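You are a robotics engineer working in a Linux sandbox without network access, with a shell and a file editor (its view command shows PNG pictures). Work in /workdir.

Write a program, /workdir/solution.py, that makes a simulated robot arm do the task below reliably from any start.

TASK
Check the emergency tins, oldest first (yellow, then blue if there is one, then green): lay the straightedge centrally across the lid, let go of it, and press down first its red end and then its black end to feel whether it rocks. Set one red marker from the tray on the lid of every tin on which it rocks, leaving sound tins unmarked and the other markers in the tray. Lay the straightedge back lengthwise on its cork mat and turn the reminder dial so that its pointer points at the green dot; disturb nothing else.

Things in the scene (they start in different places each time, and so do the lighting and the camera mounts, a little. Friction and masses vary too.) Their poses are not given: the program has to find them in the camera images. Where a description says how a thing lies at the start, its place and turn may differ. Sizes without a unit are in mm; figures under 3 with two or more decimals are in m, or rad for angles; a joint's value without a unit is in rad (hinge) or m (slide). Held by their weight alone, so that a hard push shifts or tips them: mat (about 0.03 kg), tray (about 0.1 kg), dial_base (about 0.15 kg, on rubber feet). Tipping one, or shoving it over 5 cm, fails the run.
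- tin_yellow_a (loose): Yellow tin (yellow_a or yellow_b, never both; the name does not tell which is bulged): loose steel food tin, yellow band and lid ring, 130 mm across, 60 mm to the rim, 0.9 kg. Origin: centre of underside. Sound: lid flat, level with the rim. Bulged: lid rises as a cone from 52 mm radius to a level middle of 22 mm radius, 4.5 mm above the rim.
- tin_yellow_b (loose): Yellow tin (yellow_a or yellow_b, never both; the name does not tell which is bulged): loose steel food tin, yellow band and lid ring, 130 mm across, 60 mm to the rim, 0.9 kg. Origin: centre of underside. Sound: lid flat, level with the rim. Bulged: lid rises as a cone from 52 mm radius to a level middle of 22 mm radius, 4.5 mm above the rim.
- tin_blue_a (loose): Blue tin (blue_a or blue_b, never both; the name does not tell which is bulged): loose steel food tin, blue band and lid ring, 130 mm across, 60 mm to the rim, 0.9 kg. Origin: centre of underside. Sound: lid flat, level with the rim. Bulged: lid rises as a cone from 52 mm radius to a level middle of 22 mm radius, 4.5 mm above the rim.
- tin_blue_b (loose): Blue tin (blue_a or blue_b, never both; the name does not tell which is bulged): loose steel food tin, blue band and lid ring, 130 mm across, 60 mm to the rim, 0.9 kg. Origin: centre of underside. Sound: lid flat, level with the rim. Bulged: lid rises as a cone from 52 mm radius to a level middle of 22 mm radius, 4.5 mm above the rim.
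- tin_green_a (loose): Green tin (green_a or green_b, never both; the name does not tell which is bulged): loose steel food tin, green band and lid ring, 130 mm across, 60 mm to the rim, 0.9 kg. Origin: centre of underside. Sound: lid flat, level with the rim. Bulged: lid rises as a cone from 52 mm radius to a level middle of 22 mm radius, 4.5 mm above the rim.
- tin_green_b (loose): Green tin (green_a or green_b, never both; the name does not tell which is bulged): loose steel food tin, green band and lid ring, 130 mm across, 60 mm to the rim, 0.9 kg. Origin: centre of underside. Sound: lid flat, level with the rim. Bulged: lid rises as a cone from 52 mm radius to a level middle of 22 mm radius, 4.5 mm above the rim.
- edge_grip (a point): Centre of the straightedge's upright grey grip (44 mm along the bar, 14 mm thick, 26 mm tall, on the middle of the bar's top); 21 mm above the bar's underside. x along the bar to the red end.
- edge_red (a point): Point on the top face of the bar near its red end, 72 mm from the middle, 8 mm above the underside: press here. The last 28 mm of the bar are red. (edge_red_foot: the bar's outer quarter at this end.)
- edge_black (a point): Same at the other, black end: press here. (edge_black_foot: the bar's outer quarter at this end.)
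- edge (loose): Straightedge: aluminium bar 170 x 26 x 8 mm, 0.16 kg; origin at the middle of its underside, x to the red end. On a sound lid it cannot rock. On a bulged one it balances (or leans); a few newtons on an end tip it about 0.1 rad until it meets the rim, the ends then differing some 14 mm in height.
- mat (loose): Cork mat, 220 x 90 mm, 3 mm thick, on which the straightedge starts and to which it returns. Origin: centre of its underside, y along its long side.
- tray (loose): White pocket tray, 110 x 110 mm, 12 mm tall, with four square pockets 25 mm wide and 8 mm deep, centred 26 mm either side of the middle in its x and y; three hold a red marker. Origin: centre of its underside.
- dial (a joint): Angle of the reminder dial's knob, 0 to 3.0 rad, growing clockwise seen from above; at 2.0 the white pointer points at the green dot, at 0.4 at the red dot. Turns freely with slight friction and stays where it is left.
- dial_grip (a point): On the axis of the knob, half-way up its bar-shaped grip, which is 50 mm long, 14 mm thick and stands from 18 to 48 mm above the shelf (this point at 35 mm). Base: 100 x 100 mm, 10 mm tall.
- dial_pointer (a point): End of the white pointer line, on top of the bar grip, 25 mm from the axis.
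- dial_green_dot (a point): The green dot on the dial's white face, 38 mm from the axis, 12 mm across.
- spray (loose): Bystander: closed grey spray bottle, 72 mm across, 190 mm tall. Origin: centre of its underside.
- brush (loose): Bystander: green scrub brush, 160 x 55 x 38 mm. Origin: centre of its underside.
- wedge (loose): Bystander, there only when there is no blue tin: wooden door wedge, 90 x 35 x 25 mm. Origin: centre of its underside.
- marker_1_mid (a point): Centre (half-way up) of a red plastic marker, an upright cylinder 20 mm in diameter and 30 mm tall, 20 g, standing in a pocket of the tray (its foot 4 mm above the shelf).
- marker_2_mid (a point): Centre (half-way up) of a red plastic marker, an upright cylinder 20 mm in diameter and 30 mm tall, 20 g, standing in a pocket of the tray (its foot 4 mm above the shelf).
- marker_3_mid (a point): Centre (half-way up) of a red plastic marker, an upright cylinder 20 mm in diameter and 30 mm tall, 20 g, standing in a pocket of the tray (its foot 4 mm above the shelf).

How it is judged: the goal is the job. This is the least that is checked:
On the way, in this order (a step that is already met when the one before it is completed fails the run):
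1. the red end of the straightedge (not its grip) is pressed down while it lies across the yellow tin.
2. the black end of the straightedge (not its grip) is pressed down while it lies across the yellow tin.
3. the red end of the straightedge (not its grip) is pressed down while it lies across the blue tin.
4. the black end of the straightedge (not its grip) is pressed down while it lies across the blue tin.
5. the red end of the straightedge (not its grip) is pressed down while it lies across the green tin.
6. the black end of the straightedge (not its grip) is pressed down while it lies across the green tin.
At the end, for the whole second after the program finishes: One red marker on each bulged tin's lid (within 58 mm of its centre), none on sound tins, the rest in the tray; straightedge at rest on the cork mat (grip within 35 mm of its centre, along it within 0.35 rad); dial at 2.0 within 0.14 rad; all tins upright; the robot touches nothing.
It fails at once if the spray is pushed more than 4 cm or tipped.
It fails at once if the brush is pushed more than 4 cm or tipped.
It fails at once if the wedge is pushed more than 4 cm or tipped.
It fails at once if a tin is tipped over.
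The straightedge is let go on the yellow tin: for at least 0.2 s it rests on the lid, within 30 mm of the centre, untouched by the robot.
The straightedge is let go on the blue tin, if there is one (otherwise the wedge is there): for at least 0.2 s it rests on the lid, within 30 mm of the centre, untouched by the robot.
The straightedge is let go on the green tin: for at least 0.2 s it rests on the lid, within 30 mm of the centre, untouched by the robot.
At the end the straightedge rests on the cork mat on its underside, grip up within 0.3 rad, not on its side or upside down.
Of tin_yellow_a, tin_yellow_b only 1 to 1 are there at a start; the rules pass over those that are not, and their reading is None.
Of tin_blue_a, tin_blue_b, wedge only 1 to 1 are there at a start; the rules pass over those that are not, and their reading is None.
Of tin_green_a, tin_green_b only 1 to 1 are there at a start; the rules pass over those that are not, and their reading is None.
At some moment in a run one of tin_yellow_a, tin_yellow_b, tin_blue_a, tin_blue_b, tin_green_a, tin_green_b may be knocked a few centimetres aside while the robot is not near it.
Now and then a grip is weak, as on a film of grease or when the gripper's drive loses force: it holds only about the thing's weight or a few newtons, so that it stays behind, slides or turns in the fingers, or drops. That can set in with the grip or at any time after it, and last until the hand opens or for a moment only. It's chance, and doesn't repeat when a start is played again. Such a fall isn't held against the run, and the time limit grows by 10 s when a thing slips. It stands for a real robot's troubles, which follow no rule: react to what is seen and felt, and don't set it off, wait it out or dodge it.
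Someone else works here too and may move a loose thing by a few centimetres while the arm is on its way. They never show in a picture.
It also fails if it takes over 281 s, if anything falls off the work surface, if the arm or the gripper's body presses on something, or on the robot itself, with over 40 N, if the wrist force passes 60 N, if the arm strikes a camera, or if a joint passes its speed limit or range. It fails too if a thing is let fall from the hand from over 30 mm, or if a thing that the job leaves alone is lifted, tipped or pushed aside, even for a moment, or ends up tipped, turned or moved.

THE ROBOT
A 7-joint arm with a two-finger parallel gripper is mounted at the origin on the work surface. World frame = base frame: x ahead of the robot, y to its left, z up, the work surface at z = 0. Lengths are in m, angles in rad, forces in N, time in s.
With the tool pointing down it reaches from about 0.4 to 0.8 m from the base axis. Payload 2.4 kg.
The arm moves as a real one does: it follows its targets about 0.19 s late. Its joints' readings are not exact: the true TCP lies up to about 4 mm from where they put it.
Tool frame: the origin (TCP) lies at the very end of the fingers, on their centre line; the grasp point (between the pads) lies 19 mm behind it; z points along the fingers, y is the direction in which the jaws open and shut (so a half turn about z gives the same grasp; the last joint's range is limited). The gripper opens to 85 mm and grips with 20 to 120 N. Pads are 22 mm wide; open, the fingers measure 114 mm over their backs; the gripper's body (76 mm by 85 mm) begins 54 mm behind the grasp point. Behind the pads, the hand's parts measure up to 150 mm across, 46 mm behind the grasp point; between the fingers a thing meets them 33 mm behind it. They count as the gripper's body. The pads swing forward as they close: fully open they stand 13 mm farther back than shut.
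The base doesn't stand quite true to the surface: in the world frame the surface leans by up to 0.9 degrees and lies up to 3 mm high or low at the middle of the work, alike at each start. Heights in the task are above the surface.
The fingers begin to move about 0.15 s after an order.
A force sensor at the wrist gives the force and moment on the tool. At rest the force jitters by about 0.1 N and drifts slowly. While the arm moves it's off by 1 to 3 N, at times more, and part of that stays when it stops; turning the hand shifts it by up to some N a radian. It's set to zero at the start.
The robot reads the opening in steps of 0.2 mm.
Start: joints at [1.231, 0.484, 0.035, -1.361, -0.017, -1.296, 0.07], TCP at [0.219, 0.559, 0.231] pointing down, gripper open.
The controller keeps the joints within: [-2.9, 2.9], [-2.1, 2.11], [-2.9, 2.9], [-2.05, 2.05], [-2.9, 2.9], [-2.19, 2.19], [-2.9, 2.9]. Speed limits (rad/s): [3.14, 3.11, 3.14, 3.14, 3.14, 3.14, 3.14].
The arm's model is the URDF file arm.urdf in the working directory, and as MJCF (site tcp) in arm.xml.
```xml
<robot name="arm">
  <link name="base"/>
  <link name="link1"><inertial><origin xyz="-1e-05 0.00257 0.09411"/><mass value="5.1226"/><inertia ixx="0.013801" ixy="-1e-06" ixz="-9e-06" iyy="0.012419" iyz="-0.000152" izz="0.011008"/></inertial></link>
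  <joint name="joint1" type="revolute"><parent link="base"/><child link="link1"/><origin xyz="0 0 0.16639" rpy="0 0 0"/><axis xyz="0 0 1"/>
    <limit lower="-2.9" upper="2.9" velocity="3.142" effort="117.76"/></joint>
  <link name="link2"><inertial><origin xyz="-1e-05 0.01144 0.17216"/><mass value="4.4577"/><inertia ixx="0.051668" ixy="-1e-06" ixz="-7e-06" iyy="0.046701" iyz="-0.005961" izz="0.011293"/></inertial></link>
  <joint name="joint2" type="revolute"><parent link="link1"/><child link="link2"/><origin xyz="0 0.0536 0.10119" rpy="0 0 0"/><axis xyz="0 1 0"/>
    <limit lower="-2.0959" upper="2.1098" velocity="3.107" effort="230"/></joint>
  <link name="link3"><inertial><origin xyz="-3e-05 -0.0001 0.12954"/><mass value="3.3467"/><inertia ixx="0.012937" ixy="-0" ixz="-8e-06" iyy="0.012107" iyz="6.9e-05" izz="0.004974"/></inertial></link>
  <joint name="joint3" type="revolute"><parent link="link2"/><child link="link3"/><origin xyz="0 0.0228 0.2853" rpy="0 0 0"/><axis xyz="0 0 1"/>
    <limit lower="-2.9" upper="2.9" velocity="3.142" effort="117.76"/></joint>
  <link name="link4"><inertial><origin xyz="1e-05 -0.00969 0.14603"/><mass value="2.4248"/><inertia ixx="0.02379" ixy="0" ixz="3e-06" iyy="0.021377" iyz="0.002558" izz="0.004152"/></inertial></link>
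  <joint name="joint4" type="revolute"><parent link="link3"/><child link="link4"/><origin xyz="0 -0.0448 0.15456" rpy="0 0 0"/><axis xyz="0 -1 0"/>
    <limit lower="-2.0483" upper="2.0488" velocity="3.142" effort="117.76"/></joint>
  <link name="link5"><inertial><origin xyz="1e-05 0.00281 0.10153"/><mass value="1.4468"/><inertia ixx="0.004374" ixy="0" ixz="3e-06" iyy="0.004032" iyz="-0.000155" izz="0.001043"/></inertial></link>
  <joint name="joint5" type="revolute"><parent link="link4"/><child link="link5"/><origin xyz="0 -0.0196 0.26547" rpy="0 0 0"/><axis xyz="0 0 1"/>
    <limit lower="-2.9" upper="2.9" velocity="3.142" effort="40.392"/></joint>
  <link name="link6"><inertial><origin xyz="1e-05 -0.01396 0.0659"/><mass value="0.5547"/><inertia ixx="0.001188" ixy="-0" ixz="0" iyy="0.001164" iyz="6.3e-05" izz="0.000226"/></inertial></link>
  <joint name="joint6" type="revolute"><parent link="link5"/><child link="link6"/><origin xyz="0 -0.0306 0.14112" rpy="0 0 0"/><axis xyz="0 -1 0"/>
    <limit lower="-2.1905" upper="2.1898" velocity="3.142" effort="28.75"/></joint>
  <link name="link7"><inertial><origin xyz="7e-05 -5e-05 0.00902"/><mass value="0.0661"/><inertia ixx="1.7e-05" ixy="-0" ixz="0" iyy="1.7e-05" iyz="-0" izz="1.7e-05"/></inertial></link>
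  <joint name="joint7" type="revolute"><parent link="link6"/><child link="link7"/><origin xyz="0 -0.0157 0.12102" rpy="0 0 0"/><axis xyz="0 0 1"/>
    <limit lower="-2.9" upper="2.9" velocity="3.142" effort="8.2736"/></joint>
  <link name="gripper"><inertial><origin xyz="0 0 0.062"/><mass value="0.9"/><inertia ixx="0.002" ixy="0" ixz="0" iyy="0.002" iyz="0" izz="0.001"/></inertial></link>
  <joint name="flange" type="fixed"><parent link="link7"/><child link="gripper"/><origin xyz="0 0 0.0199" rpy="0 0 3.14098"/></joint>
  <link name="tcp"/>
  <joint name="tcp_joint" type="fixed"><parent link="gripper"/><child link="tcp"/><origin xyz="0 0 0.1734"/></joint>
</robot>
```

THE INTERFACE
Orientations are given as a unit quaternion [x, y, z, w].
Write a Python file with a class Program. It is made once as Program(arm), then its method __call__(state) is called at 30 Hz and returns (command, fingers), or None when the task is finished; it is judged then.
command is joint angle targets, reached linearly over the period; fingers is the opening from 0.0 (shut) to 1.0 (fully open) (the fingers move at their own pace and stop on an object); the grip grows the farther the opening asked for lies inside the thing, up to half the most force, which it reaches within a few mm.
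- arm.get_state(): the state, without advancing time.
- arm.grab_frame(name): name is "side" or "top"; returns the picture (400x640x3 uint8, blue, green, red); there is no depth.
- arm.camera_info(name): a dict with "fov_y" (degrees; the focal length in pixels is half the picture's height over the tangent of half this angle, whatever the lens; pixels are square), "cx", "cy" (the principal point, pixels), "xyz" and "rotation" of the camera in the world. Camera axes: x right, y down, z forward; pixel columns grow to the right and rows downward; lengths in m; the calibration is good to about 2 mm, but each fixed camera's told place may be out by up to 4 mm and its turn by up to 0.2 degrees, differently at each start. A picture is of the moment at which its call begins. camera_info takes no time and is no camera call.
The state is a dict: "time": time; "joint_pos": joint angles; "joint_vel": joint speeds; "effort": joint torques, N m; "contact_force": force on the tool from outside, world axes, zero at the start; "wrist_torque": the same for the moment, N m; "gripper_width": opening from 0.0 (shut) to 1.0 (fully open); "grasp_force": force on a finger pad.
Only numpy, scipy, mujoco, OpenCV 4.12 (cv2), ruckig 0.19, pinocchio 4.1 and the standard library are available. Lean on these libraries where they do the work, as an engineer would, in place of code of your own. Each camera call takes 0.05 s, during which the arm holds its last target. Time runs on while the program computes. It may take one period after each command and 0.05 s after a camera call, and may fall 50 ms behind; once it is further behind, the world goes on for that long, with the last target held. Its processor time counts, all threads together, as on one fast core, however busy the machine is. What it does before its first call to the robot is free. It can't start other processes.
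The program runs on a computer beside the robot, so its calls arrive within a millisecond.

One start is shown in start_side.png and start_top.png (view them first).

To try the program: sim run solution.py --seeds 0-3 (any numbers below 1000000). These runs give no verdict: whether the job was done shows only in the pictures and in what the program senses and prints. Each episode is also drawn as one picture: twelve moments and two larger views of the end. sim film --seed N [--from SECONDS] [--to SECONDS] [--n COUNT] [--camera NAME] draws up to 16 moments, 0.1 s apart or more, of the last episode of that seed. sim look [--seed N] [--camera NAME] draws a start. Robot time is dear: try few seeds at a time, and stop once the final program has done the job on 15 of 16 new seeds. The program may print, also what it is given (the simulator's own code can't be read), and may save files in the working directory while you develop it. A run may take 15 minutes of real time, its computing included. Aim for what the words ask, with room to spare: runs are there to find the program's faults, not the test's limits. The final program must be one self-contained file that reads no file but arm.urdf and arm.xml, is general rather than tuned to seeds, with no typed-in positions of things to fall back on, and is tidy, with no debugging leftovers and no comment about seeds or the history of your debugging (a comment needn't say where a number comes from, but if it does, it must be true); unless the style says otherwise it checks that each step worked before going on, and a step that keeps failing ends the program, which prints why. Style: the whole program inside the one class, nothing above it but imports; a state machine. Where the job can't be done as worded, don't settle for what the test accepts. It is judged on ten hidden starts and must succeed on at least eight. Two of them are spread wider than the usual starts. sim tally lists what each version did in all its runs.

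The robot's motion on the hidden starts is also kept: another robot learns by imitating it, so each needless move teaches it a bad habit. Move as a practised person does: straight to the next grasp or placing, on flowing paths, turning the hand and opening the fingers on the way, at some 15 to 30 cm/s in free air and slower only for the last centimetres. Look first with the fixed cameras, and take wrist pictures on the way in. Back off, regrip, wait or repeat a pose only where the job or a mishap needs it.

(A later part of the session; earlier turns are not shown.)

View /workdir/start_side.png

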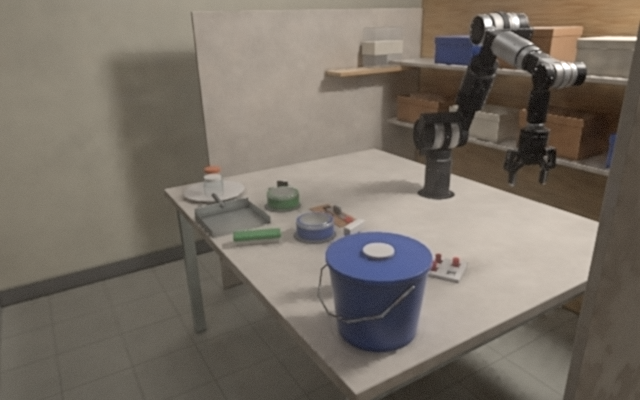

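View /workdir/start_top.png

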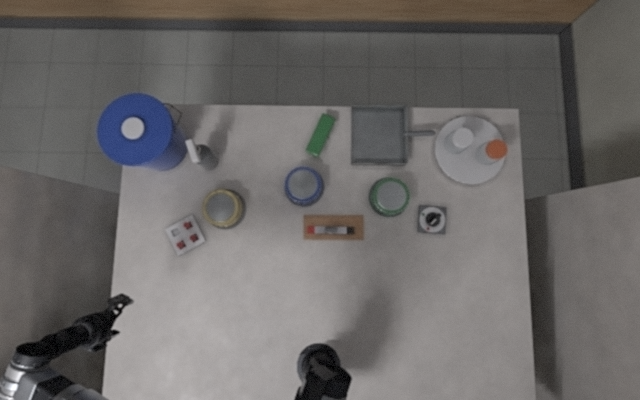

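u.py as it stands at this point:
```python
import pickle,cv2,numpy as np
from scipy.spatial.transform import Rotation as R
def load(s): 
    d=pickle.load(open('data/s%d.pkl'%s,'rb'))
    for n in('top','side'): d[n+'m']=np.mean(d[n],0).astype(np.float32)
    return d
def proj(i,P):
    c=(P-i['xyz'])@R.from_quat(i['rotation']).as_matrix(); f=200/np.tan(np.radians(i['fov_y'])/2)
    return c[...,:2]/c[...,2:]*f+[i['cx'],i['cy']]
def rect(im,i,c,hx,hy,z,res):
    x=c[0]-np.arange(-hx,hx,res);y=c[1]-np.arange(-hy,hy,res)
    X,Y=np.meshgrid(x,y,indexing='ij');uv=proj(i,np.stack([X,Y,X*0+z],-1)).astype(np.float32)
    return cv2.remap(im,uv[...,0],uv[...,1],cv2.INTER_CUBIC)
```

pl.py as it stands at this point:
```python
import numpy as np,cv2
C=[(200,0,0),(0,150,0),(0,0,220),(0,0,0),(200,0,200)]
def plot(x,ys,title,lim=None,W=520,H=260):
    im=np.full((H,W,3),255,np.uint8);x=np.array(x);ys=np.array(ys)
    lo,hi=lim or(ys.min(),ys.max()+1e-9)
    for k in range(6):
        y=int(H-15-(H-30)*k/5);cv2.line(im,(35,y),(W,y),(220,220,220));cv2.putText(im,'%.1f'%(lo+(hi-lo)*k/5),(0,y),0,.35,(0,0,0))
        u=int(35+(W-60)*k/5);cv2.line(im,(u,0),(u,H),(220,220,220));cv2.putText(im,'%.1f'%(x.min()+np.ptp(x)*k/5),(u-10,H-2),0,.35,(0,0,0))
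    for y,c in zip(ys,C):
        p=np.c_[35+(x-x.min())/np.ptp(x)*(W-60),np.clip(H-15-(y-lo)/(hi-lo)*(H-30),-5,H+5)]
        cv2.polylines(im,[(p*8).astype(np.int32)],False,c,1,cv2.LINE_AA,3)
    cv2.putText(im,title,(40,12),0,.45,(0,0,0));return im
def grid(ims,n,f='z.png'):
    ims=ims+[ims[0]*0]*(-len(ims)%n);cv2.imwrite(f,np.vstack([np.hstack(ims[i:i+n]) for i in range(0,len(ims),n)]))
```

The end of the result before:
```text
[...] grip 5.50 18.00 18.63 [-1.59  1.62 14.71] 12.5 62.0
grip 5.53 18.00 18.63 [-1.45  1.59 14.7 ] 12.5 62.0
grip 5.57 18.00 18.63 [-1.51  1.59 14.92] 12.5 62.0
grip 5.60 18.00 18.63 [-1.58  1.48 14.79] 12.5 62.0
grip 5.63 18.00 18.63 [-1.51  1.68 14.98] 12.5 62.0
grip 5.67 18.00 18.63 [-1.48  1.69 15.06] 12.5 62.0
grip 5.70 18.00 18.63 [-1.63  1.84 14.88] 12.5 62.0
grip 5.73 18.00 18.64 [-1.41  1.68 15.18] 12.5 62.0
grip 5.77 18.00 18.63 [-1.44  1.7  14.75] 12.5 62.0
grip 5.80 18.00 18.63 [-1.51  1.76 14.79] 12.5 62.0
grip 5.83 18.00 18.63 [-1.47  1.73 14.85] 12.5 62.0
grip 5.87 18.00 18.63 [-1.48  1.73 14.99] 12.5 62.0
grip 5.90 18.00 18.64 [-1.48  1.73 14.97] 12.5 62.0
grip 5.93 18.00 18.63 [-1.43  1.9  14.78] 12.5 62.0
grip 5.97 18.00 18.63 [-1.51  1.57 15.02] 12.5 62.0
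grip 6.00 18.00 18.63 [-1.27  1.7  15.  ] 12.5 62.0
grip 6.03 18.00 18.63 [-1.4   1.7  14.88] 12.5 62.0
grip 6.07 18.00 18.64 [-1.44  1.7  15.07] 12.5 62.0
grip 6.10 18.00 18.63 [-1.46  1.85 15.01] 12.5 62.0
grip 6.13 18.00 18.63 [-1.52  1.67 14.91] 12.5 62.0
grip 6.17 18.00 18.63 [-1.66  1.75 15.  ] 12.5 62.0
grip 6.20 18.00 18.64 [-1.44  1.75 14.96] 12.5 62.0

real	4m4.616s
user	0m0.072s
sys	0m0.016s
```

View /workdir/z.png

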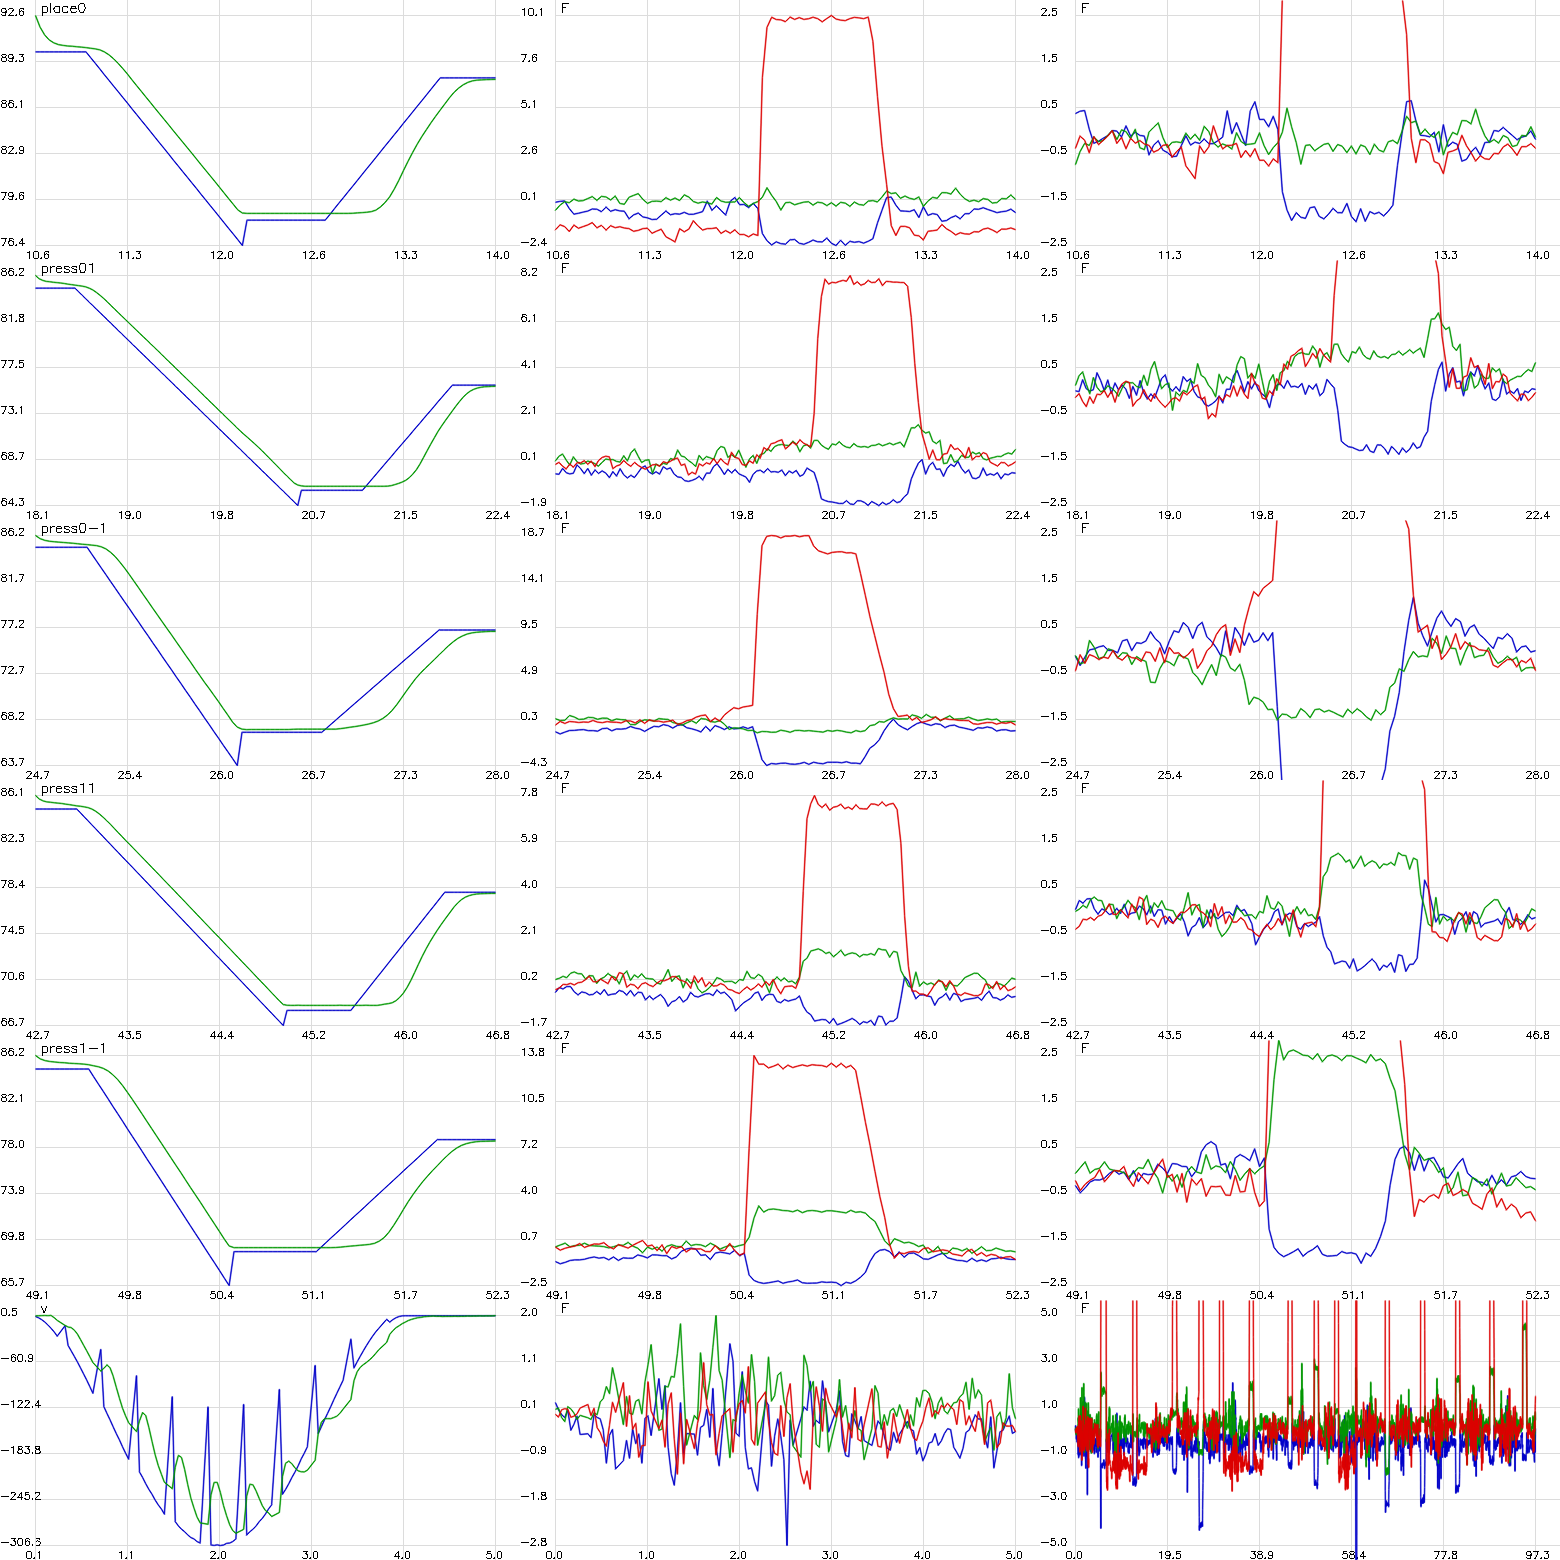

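```bash
cd /workdir; mkdir -p src; cat > src/see.py <<'E'

    # ------------------------------------------------------------------ geometry

    def surface(self, xy):
        """Height of the work surface in the world frame."""
        return self.SURFACE[0] + np.asarray(xy)[..., :2] @ self.SURFACE[1:]

    @staticmethod
    def heading(yaw):
        return np.stack([np.cos(yaw), np.sin(yaw)], -1)

    @staticmethod
    def wrap(angle, period=2 * np.pi):
        return (angle + period / 2) % period - period / 2

    @staticmethod
    def apart(a, b):
        return float(np.hypot(a[0] - b[0], a[1] - b[1]))

    @staticmethod
    def ramp(value, zero, one):
        return np.clip((value - zero) / (one - zero), 0, 1)

    @staticmethod
    def box(x0, x1, half_width, z0, z1):
        return np.array(list(itertools.product((x0, x1), (-half_width, half_width), (z0, z1))))

    def cylinder(self, radius, z0, z1):
        rim = radius * self.heading(np.linspace(0, 2 * np.pi, 32, endpoint=False))
        return np.vstack([np.c_[rim, np.full(len(rim), z)] for z in (z0, z1)])

    def placed(self, points, pose, base=0.0):
        """World points of a shape at pose (x, y, yaw), standing `base` above the surface."""
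        c, s = self.heading(pose[2])
        return points @ [[c, s, 0], [-s, c, 0], [0, 0, 1]] + [*pose[:2], self.surface(pose) + base]

    def make_shapes(self):
        """For each thing, its telltale parts as (colour, convex solid, hole in it or None)."""
        band, lid = self.cylinder(0.065, 0.012, 0.06), self.cylinder(0.052, 0.06, 0.06)
        marker = self.cylinder(0.01, 0, 0.03)
        shapes = {tin: [(tin, band, lid)] for tin in self.TINS}
        shapes.update(
            mat=[("cork", self.box(-0.11, 0.11, 0.045, 0, 0.003), None)],
            edge=[("red", self.box(0.057, 0.085, 0.013, 0, 0.008), None),
                  ("black", self.box(-0.085, -0.057, 0.013, 0, 0.008), None)],
            marker=[("red", marker, None)],
            dial=[("black", self.cylinder(0.025, 0.011, 0.022), None),
                  ("bright", self.cylinder(0.046, 0.011, 0.011), self.cylinder(0.026, 0.011, 0.022))],
            spray=[("streak", self.box(-0.037, 0.037, 0.011, 0.175, 0.19), None),
                   ("dim", self.cylinder(0.036, 0, 0.12), self.box(-0.037, 0.037, 0.011, 0.175, 0.19))])
        return shapes

    # -------------------------------------------------------------------- seeing

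    def make_camera(self, name):
        info = self.arm.camera_info(name)
        return SimpleNamespace(
            name=name, xyz=np.array(info["xyz"]), axes=Rotation.from_quat(info["rotation"]).as_matrix(),
            focal=self.PICTURE[0] / 2 / np.tan(np.radians(info["fov_y"]) / 2),
            centre=np.array([info["cx"], info["cy"]]),
            unblocked=np.ones(self.PICTURE, np.uint8), image=None, visible=None)

    @staticmethod
    def project(cam, points):
        local = (points - cam.xyz) @ cam.axes
        return (local[..., :2] / local[..., 2:] * cam.focal + cam.centre).astype(np.float32)

    def sample(self, cam, xy, height):
        """Colours seen at a two-dimensional array of places, `height` above the surface."""
        pixels = self.project(cam, np.dstack([xy, self.surface(xy) + height]))
        return cv2.remap(cam.image, pixels, None, cv2.INTER_CUBIC)

    def snap(self, cam, frames=1):
        """Take a picture, scaled so that the bare table is (1, 1, 1)."""
        cam.visible = self.sight_mask(cam)
        cam.image = sum(self.arm.grab_frame(cam.name).astype(np.float32) for _ in range(frames))
        table = self.sample(cam, np.dstack(np.mgrid[0.15:0.7:0.02, -0.55:0.25:0.02]), 0).reshape(-1, 3)
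        lit = table[np.argsort(table.sum(1))[len(table) * 2 // 5:]]
        cam.image = cv2.transform(cam.image, np.diag(1 / np.median(lit, 0)))

    def sight_mask(self, cam):
        """The pixels that neither the robot nor a tall bystander covers."""
        self.kinematics(self.state["joint_pos"])
        mask = cam.unblocked.copy()
        for body, start, end, radius in self.ARM_CAPSULES:
            link = self.data.body(body)
            ends = np.array([start, end]) @ link.xmat.reshape(3, 3).T + link.xpos
            sizes = cam.focal * radius / ((ends - cam.xyz) @ cam.axes[:, 2])
            outline = self.project(cam, ends) + sizes[:, None] * self.heading(np.arange(0, 6.28, 0.4))[:, None]
            cv2.fillConvexPoly(mask, cv2.convexHull(outline.reshape(-1, 2).astype(np.int32)), 0)
        return mask

    def behind_tins(self, cam, mask, name, pose):
        """The mask less the tins that stand between the side camera and a thing."""
        if cam is self.side:
            mask = mask.copy()
            for tin in self.tins:
                if tin != name and self.apart(self.where[tin], cam.xyz) < self.apart(pose, cam.xyz) + 0.05:
                    outline = self.project(cam, self.placed(self.cylinder(0.07, 0, 0.062), self.where[tin]))
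                    cv2.fillConvexPoly(mask, cv2.convexHull(outline.astype(np.int32)), 0)
        return mask

    def evidence(self, patch, colour):
        """How much each pixel looks like `colour`, from 0 to 1."""
        hue, saturation, value = cv2.split(cv2.cvtColor(patch, cv2.COLOR_BGR2HSV))
        if colour == "black":
            return self.ramp(value, 0.7, 0.3) * self.ramp(saturation, 0.35, 0.2)
        if colour == "dim":
            return self.ramp(value, 1.0, 0.5) * self.ramp(saturation, 0.2, 0.1)
        if colour == "bright":
            return self.ramp(value, 0.55, 1.1)
        if colour == "streak":
            return self.ramp(cv2.morphologyEx(patch.min(2), cv2.MORPH_TOPHAT, np.ones((17, 17))), 0.05, 0.3)
        middle, half_range, pale = self.HUES[colour]
        return (self.ramp(np.abs(self.wrap(hue - middle, 360)), half_range + 4, half_range - 4)
                * self.ramp(saturation, 0.5 * pale, 1.5 * pale))

    def stencils(self, cam, shape, pose, base, level):
        """Each part's outline and surround, as the camera sees them against the plane z = level."""
        def outline(solid):
            rays = self.placed(solid, pose, base) - cam.xyz
            return (cam.xyz[:2] + rays[:, :2] * (level - cam.xyz[2]) / rays[:, 2:] - pose[:2]) / self.CELL

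        half = int(max(np.abs(outline(solid)).max() for _, solid, _ in shape)) + 6
        for colour, solid, hole in shape:
            fine = np.zeros((3 * (2 * half + 1),) * 2, np.uint8)
            for part, ink in ((solid, 255), (hole, 0)):
                if part is not None:
                    corners = np.round((3 * (outline(part) + half) + 1) * 16).astype(np.int32)
                    cv2.fillConvexPoly(fine, cv2.convexHull(corners), ink, cv2.LINE_8, 4)
            inside = cv2.resize(fine, (2 * half + 1,) * 2, interpolation=cv2.INTER_AREA).astype(np.float32)
            around = cv2.dilate(inside, cv2.getStructuringElement(cv2.MORPH_ELLIPSE, (9, 9))) - inside
            yield colour, inside / inside.sum(), around / around.sum()

    def match(self, cam, name, near, reach, turns=(0.0,), base=0.0):
        """Best fit of a thing's shape within `reach` of the pose `near`, turned by one of `turns`.

        The score is 1 for a perfect fit in full view; `seen` is the share of the shape in view,
        and `score_near` is the score at `near` itself.
        """
        shape = self.shapes[name]
        level = self.surface(near) + base + np.mean([solid[:, 2].mean() for _, solid, _ in shape])
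        trials = [list(self.stencils(cam, shape, near + [0, 0, turn], base, level)) for turn in turns]
        steps = int(reach / self.CELL)
        half = steps + max(len(trial[0][1]) for trial in trials) // 2
        cells = np.float32([[0, 0], [2, 0], [2, 2], [0, 2]]) * half
        plane = np.c_[near[:2] + (cells - half) * self.CELL, np.full(4, level)]
        warp = cv2.getPerspectiveTransform(self.project(cam, plane), cells)
        patch, visible = (cv2.warpPerspective(image, warp, (2 * half + 1,) * 2).astype(np.float32)
                          for image in (cam.image, self.behind_tins(cam, cam.visible, name, near)))
        found = {colour: self.evidence(patch, colour) * visible for colour, _, _ in shape}

        def slide(image, stencil):
            cut = half - steps - len(stencil) // 2
            return cv2.matchTemplate(image[cut:len(image) - cut, cut:len(image) - cut], stencil, cv2.TM_CCORR)

        fits = []
        for turn, trial in zip(turns, trials):
            seen = slide(visible, sum(inside for _, inside, _ in trial)) / len(trial)
            scores = sum(slide(found[c], 1.5 * inside - around) for c, inside, around in trial) / len(trial)
            scores -= 0.5 * seen
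            _, score, _, (col, row) = cv2.minMaxLoc(scores)
            shift = (np.array([self.peak(scores[row]), self.peak(scores[:, col])]) - steps) * self.CELL
            fits.append(SimpleNamespace(pose=near + [*shift, turn], score=score, seen=seen[row, col],
                                        score_near=scores[steps, steps], seen_near=seen[steps, steps]))
        best = max(fits, key=lambda fit: fit.score)
        best.pose[2] = near[2] + np.interp(self.peak([fit.score for fit in fits]), range(len(fits)), turns)
        best.score_near = fits[np.argmin(np.abs(turns))].score_near
        return best

    @staticmethod
    def peak(values):
        """Index of the greatest value, refined between samples."""
        i = int(np.argmax(values))
        if i in (0, len(values) - 1):
            return i
        a, b, c = values[i - 1:i + 2]
        return i + 0.5 * (c - a) / (2 * b - a - c + 1e-9)

    def search(self, name, near=None, reach=0.6, span=0.0, base=0.0):
        """Find a thing in the top picture, at any turn within `span`; by default anywhere in reach."""
        near = np.array([*self.top.xyz[:2], 0.0]) if near is None else near
        fit = self.match(self.top, name, near, reach, np.arange(0, span + 0.01, np.pi / 14), base)
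        return self.match(self.top, name, fit.pose, 0.016, self.FINE_TURNS if span else (0.0,), base)

    def calibrate_top(self):
        """Shift the top camera so that it sees the robot's round foot at the origin."""
        rays = self.heading(np.radians(np.arange(-70, 95, 3)))
        radii = self.FOOT_RADIUS + np.arange(-0.016, 0.016, 0.0005)
        grey = self.sample(self.top, rays[:, None] * radii[:, None], self.FOOT_HEIGHT).mean(2)
        rise = np.gradient(cv2.GaussianBlur(grey, (15, 1), 3), axis=1)
        outline = np.interp([self.peak(row) for row in rise], range(len(radii)), radii) - self.FOOT_RADIUS
        fit = least_squares(lambda shift: rays @ shift - outline, [0, 0], loss="soft_l1", f_scale=0.0005)
        if np.median(np.abs(fit.fun)) < 0.001:
            self.top.xyz[:2] -= fit.x
        return outline, rays

    def calibrate_side(self):
        """Mask what the bucket and the spray hide from the side camera; line it up with the top one."""
        cam = self.side
        blue = (self.evidence(cam.image, "blue") > 0.5).astype(np.uint8)
        blue = cv2.morphologyEx(blue, cv2.MORPH_OPEN, cv2.getStructuringElement(cv2.MORPH_ELLIPSE, (55, 9)))
        tall = [cv2.findNonZero(blue[self.PICTURE[0] // 2:]) + [0, self.PICTURE[0] // 2]] if blue[self.PICTURE[0] // 2:].any() else []
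        if "spray" in self.where:
            tall.append(self.project(cam, self.placed(self.cylinder(0.045, 0, 0.195), self.where["spray"])))
        for outline in tall:
            cv2.fillConvexPoly(cam.unblocked, cv2.convexHull(outline.astype(np.int32)), 0)
        cam.unblocked = cv2.erode(cam.unblocked, np.ones((7, 7)))
        cam.visible &= cam.unblocked
        shifts = []
        for tin in self.tins:
            fit = self.match(cam, tin, self.where[tin], 0.05)
            if fit.seen > 0.6 and fit.score > 0.4 * fit.seen:
                found, expected = self.project(cam, np.array([[*p[:2], 0.035] for p in (fit.pose, self.where[tin])]))
                shifts.append(found - expected)
        if shifts:
            cam.centre += np.mean(shifts, 0)
        else:
            cam.unblocked[:] = 0

    def read_dial(self):
        """Directions (pointer, green dot) about the dial's axis in the top picture."""
        angles = np.radians(np.arange(360))

        def ring(radii, height):
            places = self.where["dial"][:2] + self.heading(angles) * np.array(radii)[:, None, None]
            return gaussian_filter1d(self.sample(self.top, places, height).mean(0), 5, 0, mode="wrap")

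        face = ring([0.035, 0.038, 0.041], 0.011)
        greenness = (face[:, 1] - face[:, 2]) / face.mean(1)
        dots = greenness - np.roll(greenness, -round(np.degrees(self.DOTS_APART)))
        line = ring([0.008, 0.011, 0.014], 0.048).mean(1)
        return np.radians(self.peak(line)), np.radians(self.peak(dots))

    def see_markers(self):
        """All markers in full view of the top camera, as (pose, tin that it is on or None)."""
        cam = self.top
        red = (self.evidence(cam.image, "red") > 0.5).astype(np.uint8) & cam.visible
        _, _, stats, centres = cv2.connectedComponentsWithStats(red)
        markers = []
        for pixel in centres[(stats[:, cv2.CC_STAT_AREA] > 12) & (stats[:, cv2.CC_STAT_AREA] < 150)]:
            ray = cam.axes @ [*(pixel - cam.centre) / cam.focal, 1]
            low, high = (np.r_[(cam.xyz + ray * (z - cam.xyz[2]) / ray[2])[:2], 0] for z in (0.02, 0.078))
            edge = self.where["edge"]
            if (self.apart(low, edge[:2] + self.PRESS_ARM * self.heading(edge[2])) < 0.022
                    or self.apart(low, self.where["dial"]) < 0.045 or not 0.25 < np.hypot(*low[:2]) < 0.85):
                continue
            tin = next((t for t in self.tins if self.apart(high, self.where[t]) < 0.062), None)
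            fit = self.match(cam, "marker", high if tin else low, 0.01, base=0.063 if tin else 0.007)
            if fit.seen > 0.9 and fit.score > 0.2:
                markers.append((fit.pose, tin))
        return markers
E
cat > src/head0.py <<'E'
import itertools
from types import SimpleNamespace
import cv2, mujoco, numpy as np
from scipy.ndimage import gaussian_filter1d
from scipy.optimize import least_squares
from scipy.spatial.transform import Rotation
class Program:
    TINS=("yellow","blue","green"); PICTURE=(400,640); CELL=.002; SURFACE=np.array([.0059,-.0102,-.005])
    FOOT_RADIUS=.077; FOOT_HEIGHT=.005; DOTS_APART=1.6; PRESS_ARM=.072
    FINE_TURNS=np.linspace(-.16,.16,9)
    HUES={"red":(-8,20,.24),"cork":(25,10,.18),"yellow":(51,17,.13),"green":(140,35,.12),"blue":(226,18,.17)}
    ARM_CAPSULES=(("link1",(0,0,-.16),(0,0,.1),.08),("link2",(0,0,0),(0,.02,.29),.085),("link3",(0,0,0),(0,-.02,.155),.085),
     ("link4",(0,0,0),(0,-.02,.265),.065),("link5",(0,0,0),(0,0,.14),.052),("link6",(0,.05,0),(0,-.04,0),.045),("link6",(0,-.016,0),(0,-.016,.12),.04),
     ("gripper",(0,0,0),(0,0,.08),.046),("gripper",(0,-.045,.1),(0,.045,.1),.026),("gripper",(0,-.025,.15),(0,.025,.15),.02))
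    def kinematics(s,q):
        s.data.qpos[:]=q; mujoco.mj_kinematics(s.model,s.data)
    def __init__(s,arm):
        s.arm=arm; s.model=mujoco.MjModel.from_xml_path('arm.xml'); s.data=mujoco.MjData(s.model); s.shapes=s.make_shapes()
        s.top,s.side=s.make_camera('top'),s.make_camera('side'); s.where={}; s.tins=[]
E
cat >> u.py <<'E'
class Fake:
    def __init__(s,d): s.d=d; s.k=0
    def camera_info(s,n): return s.d['info'][n]
    def grab_frame(s,n): s.k+=1; return s.d[n][s.k%len(s.d[n])]
    def get_state(s): return s.d['st']
np.set_printoptions(precision=3,suppress=True,linewidth=200)
E
cat > t1.py <<'E'
from u import *; import time
cv2.setNumThreads(1)
exec(open('src/head0.py').read()+open('src/see.py').read())
out=[];cal=[];dl=[]
for s in range(32):
    d=load(s);p=Program(Fake(d));p.state=d['st'];t=time.time()
    p.snap(p.top,3);p.snap(p.side);x0=p.top.xyz.copy();o,rays=p.calibrate_top()
    c=np.linalg.lstsq(np.c_[rays,np.ones(len(o))],o,rcond=None)[0]
    e=[]
    for a,u in(((.947,.3),(1,0)),((.947,-.68),(1,0)),((.8,-.75),(0,-1)),((.65,-.75),(0,-1))):
        r=np.arange(-.02,.02,.0005);xy=np.array(a)+r[None,:,None]*u+np.arange(-.02,.02,.002)[:,None,None]*u[::-1]
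        e.append(p.peak(-np.gradient(gaussian_filter1d(p.sample(p.top,xy,0).mean((0,2)),3)))*.0005-.02)
    cal.append(np.r_[c,e]*1e3)
    F={n:p.search(n) for n in p.TINS+('dial',)}
    F['mat']=p.search('mat',span=np.pi);F['edge']=p.search('edge',F['mat'].pose,.1,2*np.pi,.003)
    F['spray']=p.search('spray',np.array([.68,.35,0]),.25,np.pi)
    p.where={n:f.pose for n,f in F.items()};p.tins=[n for n in p.TINS if F[n].score>.35]
    p.calibrate_side();M=p.see_markers();a,b=p.read_dial()
    print(s,' '.join('%s %.2f'%(n,f.score) for n,f in F.items()),len(M),np.sort([p.apart(M[i][0],M[i-1][0])*1e3 for i in range(len(M))]).round(1),'dial %.2f'%(2-p.wrap(a-b)),'%.1fs'%(time.time()-t),
      [ '%.2f %.2f %.0f'%(f.score,f.seen,1e3*p.apart(f.pose,p.where[n])) for n in p.tins+['mat'] for f in [p.match(p.side,n,p.where[n],.08)]])
    im=cv2.resize(d['topm'][100:290,150:490],None,fx=1.5,fy=1.5,interpolation=cv2.INTER_CUBIC).clip(0,255).astype(np.uint8)
    for n,po in list(p.where.items())+[('marker',m[0]) for m in M]:
        if n in p.TINS and n not in p.tins: continue
        for _,so,_ in p.shapes[n]:
            cv2.polylines(im,[cv2.convexHull((((p.project(p.top,p.placed(so,po))-[150,100]+.5)*1.5-.5)*8).astype(np.int32))],True,(0,255,255),1,cv2.LINE_AA,3)
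    out.append(im)
    g=np.dstack(np.mgrid[-.06:.06:.0006,-.06:.06:.0006])[:200,:200];im=(p.sample(p.top,p.where['dial'][:2]-g,.048)*190).clip(0,255).astype(np.uint8)
    for k in(0,40,50): cv2.circle(im,(int(100-k*np.sin(a)),int(100-k*np.cos(a))),2,(0,0,255),-1)
    dl.append(im)
cal=np.array(cal);print(cal.mean(0),cal.std(0))
from pl import grid
grid(out[:18],3);grid(dl,8,'z2.png')
E
python t1.py
```

View /workdir/z.png

View /workdir/z2.png

```text
0 yellow 0.51 blue 0.58 green 0.56 dial 0.40 mat 0.44 edge 0.43 spray 0.43 2 [51.8 51.8] dial 0.55 1.2s ['0.00 -0.00 67', '0.56 1.00 1', '0.51 0.97 3', '0.08 0.56 17']
1 yellow 0.53 blue 0.53 green 0.55 dial 0.41 mat 0.55 edge 0.39 spray 0.33 3 [51.3 52.2 73.6] dial 0.88 1.2s ['0.41 0.89 10', '0.00 -0.00 99', '0.46 1.00 7', '0.06 0.19 25']
2 yellow 0.48 blue 0.56 green 0.56 dial 0.38 mat 0.54 edge 0.32 spray 0.49 1 [0.] dial 0.65 1.0s ['0.00 -0.00 46', '0.49 1.00 8', '0.57 1.00 2', '0.06 0.09 15']
3 yellow 0.60 blue 0.56 green 0.44 dial 0.38 mat 0.45 edge 0.41 spray 0.55 3 [51.2 52.6 73.8] dial 0.30 1.0s ['0.44 0.91 4', '0.34 0.83 41', '0.52 0.95 0', '0.00 -0.00 88']
4 yellow 0.59 blue 0.12 green 0.59 dial 0.41 mat 0.48 edge 0.43 spray 0.44 3 [52.1 52.2 73.8] dial 0.31 0.9s ['0.57 1.00 3', '0.22 0.66 2', '0.02 0.24 14']
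5 yellow 0.55 blue 0.53 green 0.47 dial 0.36 mat 0.53 edge 0.39 spray 0.43 1 [0.] dial 0.65 0.9s ['0.52 1.00 6', '0.46 0.80 4', '0.00 -0.00 97', '0.00 -0.00 54']
6 yellow 0.57 blue 0.11 green 0.25 dial 0.24 mat 0.37 edge 0.39 spray 0.49 0 [] dial 0.53 0.9s ['0.55 1.00 3', '0.29 0.77 18']
7 yellow 0.51 blue 0.56 green 0.48 dial 0.44 mat 0.45 edge 0.47 spray 0.19 3 [51.3 51.6 73.1] dial 0.35 1.0s ['0.24 0.48 7', '0.50 0.94 3', '0.47 0.91 7', '0.00 -0.00 57']
8 yellow 0.52 blue 0.54 green 0.62 dial 0.32 mat 0.48 edge 0.47 spray 0.32 3 [51.8 52.2 73.2] dial 0.24 1.1s ['0.22 0.65 7', '0.16 1.00 0', '-0.01 0.02 80', '0.00 -0.00 80']
9 yellow 0.55 blue 0.55 green 0.51 dial 0.37 mat 0.51 edge 0.36 spray 0.41 0 [] dial 0.63 1.0s ['0.39 1.00 4', '0.50 1.00 2', '0.00 -0.00 64', '0.02 0.21 13']
10 yellow 0.51 blue 0.11 green 0.51 dial 0.29 mat 0.44 edge 0.37 spray 0.24 2 [51.8 51.8] dial 0.71 0.9s ['0.54 1.00 0', '0.03 0.71 8', '-0.07 0.17 106']
11 yellow 0.53 blue 0.49 green 0.48 dial 0.36 mat 0.48 edge 0.48 spray 0.22 3 [51.7 52.5 74.3] dial 0.35 0.9s ['0.56 1.00 1', '0.00 -0.00 89', '0.33 1.00 59', '0.00 -0.00 103']
12 yellow 0.51 blue 0.15 green 0.45 dial 0.41 mat 0.51 edge 0.33 spray 0.44 0 [] dial 0.88 0.9s ['0.52 1.00 1', '0.00 -0.00 80', '0.21 0.51 13']
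13 yellow 0.31 blue 0.10 green 0.39 dial 0.17 mat 0.46 edge 0.41 spray 0.46 3 [51.7 52.  73.3] dial 0.53 0.9s ['0.56 1.00 1', '0.18 0.53 21']
14 yellow 0.50 blue 0.12 green 0.47 dial 0.37 mat 0.54 edge 0.46 spray 0.17 3 [51.3 51.5 73.6] dial 0.97 0.9s ['0.00 -0.00 75', '0.55 1.00 3', '0.10 0.21 12']
15 yellow 0.21 blue 0.11 green 0.00 dial 0.22 mat 0.35 edge 0.26 spray 0.43 0 [] dial 0.27 0.9s ['0.44 0.98 3']
16 yellow 0.46 blue 0.13 green 0.51 dial 0.39 mat 0.44 edge 0.32 spray 0.41 0 [] dial 0.49 1.0s ['0.00 -0.00 28', '0.22 0.54 21', '-0.00 0.61 8']
17 yellow 0.50 blue 0.49 green 0.56 dial 0.13 mat 0.44 edge 0.34 spray 0.09 2 [51.5 51.5] dial 0.68 1.1s ['0.53 1.00 4', '0.00 -0.00 81', '0.58 1.00 2', '0.21 0.62 20']
18 yellow 0.50 blue 0.39 green 0.63 dial 0.40 mat 0.40 edge 0.46 spray 0.44 3 [51.1 51.8 72.4] dial 0.63 1.0s ['0.40 0.70 10', '0.51 0.99 10', '0.25 0.77 25', '0.08 0.27 14']
19 yellow 0.57 blue 0.41 green 0.37 dial 0.11 mat 0.28 edge 0.37 spray 0.37 0 [] dial 0.26 1.0s ['0.00 -0.00 77', '0.49 1.00 1', '0.47 1.00 3', '0.11 0.57 15']
20 yellow 0.54 blue 0.12 green 0.38 dial 0.36 mat 0.46 edge 0.48 spray 0.46 0 [] dial 0.91 0.9s ['0.38 1.00 4', '0.51 1.00 1', '0.05 0.14 14']
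21 yellow 0.42 blue 0.08 green 0.33 dial 0.25 mat 0.43 edge 0.43 spray 0.31 3 [51.7 52.1 73.3] dial 0.83 0.9s ['0.43 1.00 4', '0.11 0.39 26']
22 yellow 0.53 blue 0.13 green 0.41 dial 0.38 mat 0.45 edge 0.43 spray 0.50 3 [52.3 52.4 73.6] dial 0.79 1.2s ['0.56 1.00 5', '0.36 0.87 2', '0.01 0.06 35']
23 yellow 0.46 blue 0.48 green 0.39 dial 0.41 mat 0.45 edge 0.34 spray 0.27 3 [50.8 51.5 72.8] dial 0.77 1.0s ['0.46 0.80 4', '0.37 0.94 27', '0.54 1.00 4', '0.00 -0.00 65']
24 yellow 0.42 blue 0.12 green 0.61 dial 0.31 mat 0.48 edge 0.43 spray 0.46 0 [] dial 0.25 1.1s ['0.20 0.49 5', '0.56 1.00 1', '0.13 0.28 17']
25 yellow 0.53 blue 0.13 green 0.18 dial 0.26 mat 0.38 edge 0.34 spray 0.01 0 [] dial 0.92 1.1s ['0.06 0.28 5', '0.16 0.36 3']
26 yellow 0.53 blue 0.41 green 0.45 dial 0.31 mat 0.44 edge 0.38 spray 0.35 3 [51.9 53.2 73.8] dial 0.29 1.1s ['0.40 1.00 2', '0.53 1.00 1', '0.00 -0.00 42', '0.28 0.87 15']
27 yellow 0.55 blue 0.48 green 0.40 dial 0.35 mat 0.48 edge 0.46 spray 0.40 3 [52.  52.8 73.5] dial 0.80 1.2s ['0.47 1.00 3', '0.51 1.00 3', '0.00 -0.00 89', '0.15 0.54 19']
28 yellow 0.25 blue 0.12 green 0.00 dial 0.42 mat 0.43 edge 0.44 spray 0.17 3 [51.2 51.8 73.5] dial 0.85 1.0s ['0.25 1.00 3']
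29 yellow 0.58 blue 0.54 green 0.24 dial 0.42 mat 0.54 edge 0.43 spray 0.43 3 [52.2 52.4 73.7] dial 0.68 1.0s ['0.54 1.00 5', '0.47 1.00 3', '-0.01 0.14 19']
30 yellow 0.55 blue 0.46 green 0.00 dial 0.31 mat 0.46 edge 0.46 spray 0.22 1 [0.] dial 0.61 1.1s ['0.52 1.00 3', '0.01 0.07 29', '0.22 0.69 23']
31 yellow 0.50 blue 0.61 green 0.23 dial 0.40 mat 0.49 edge 0.41 spray 0.21 3 [51.5 51.9 74.3] dial 0.47 0.9s ['0.00 -0.00 53', '0.46 1.00 0', '0.07 0.46 51']
[ 2.363  0.932  0.125 -0.947 -1.486 -1.543 -1.34 ] [3.495 2.674 1.15  1.763 2.429 2.319 2.045]
```

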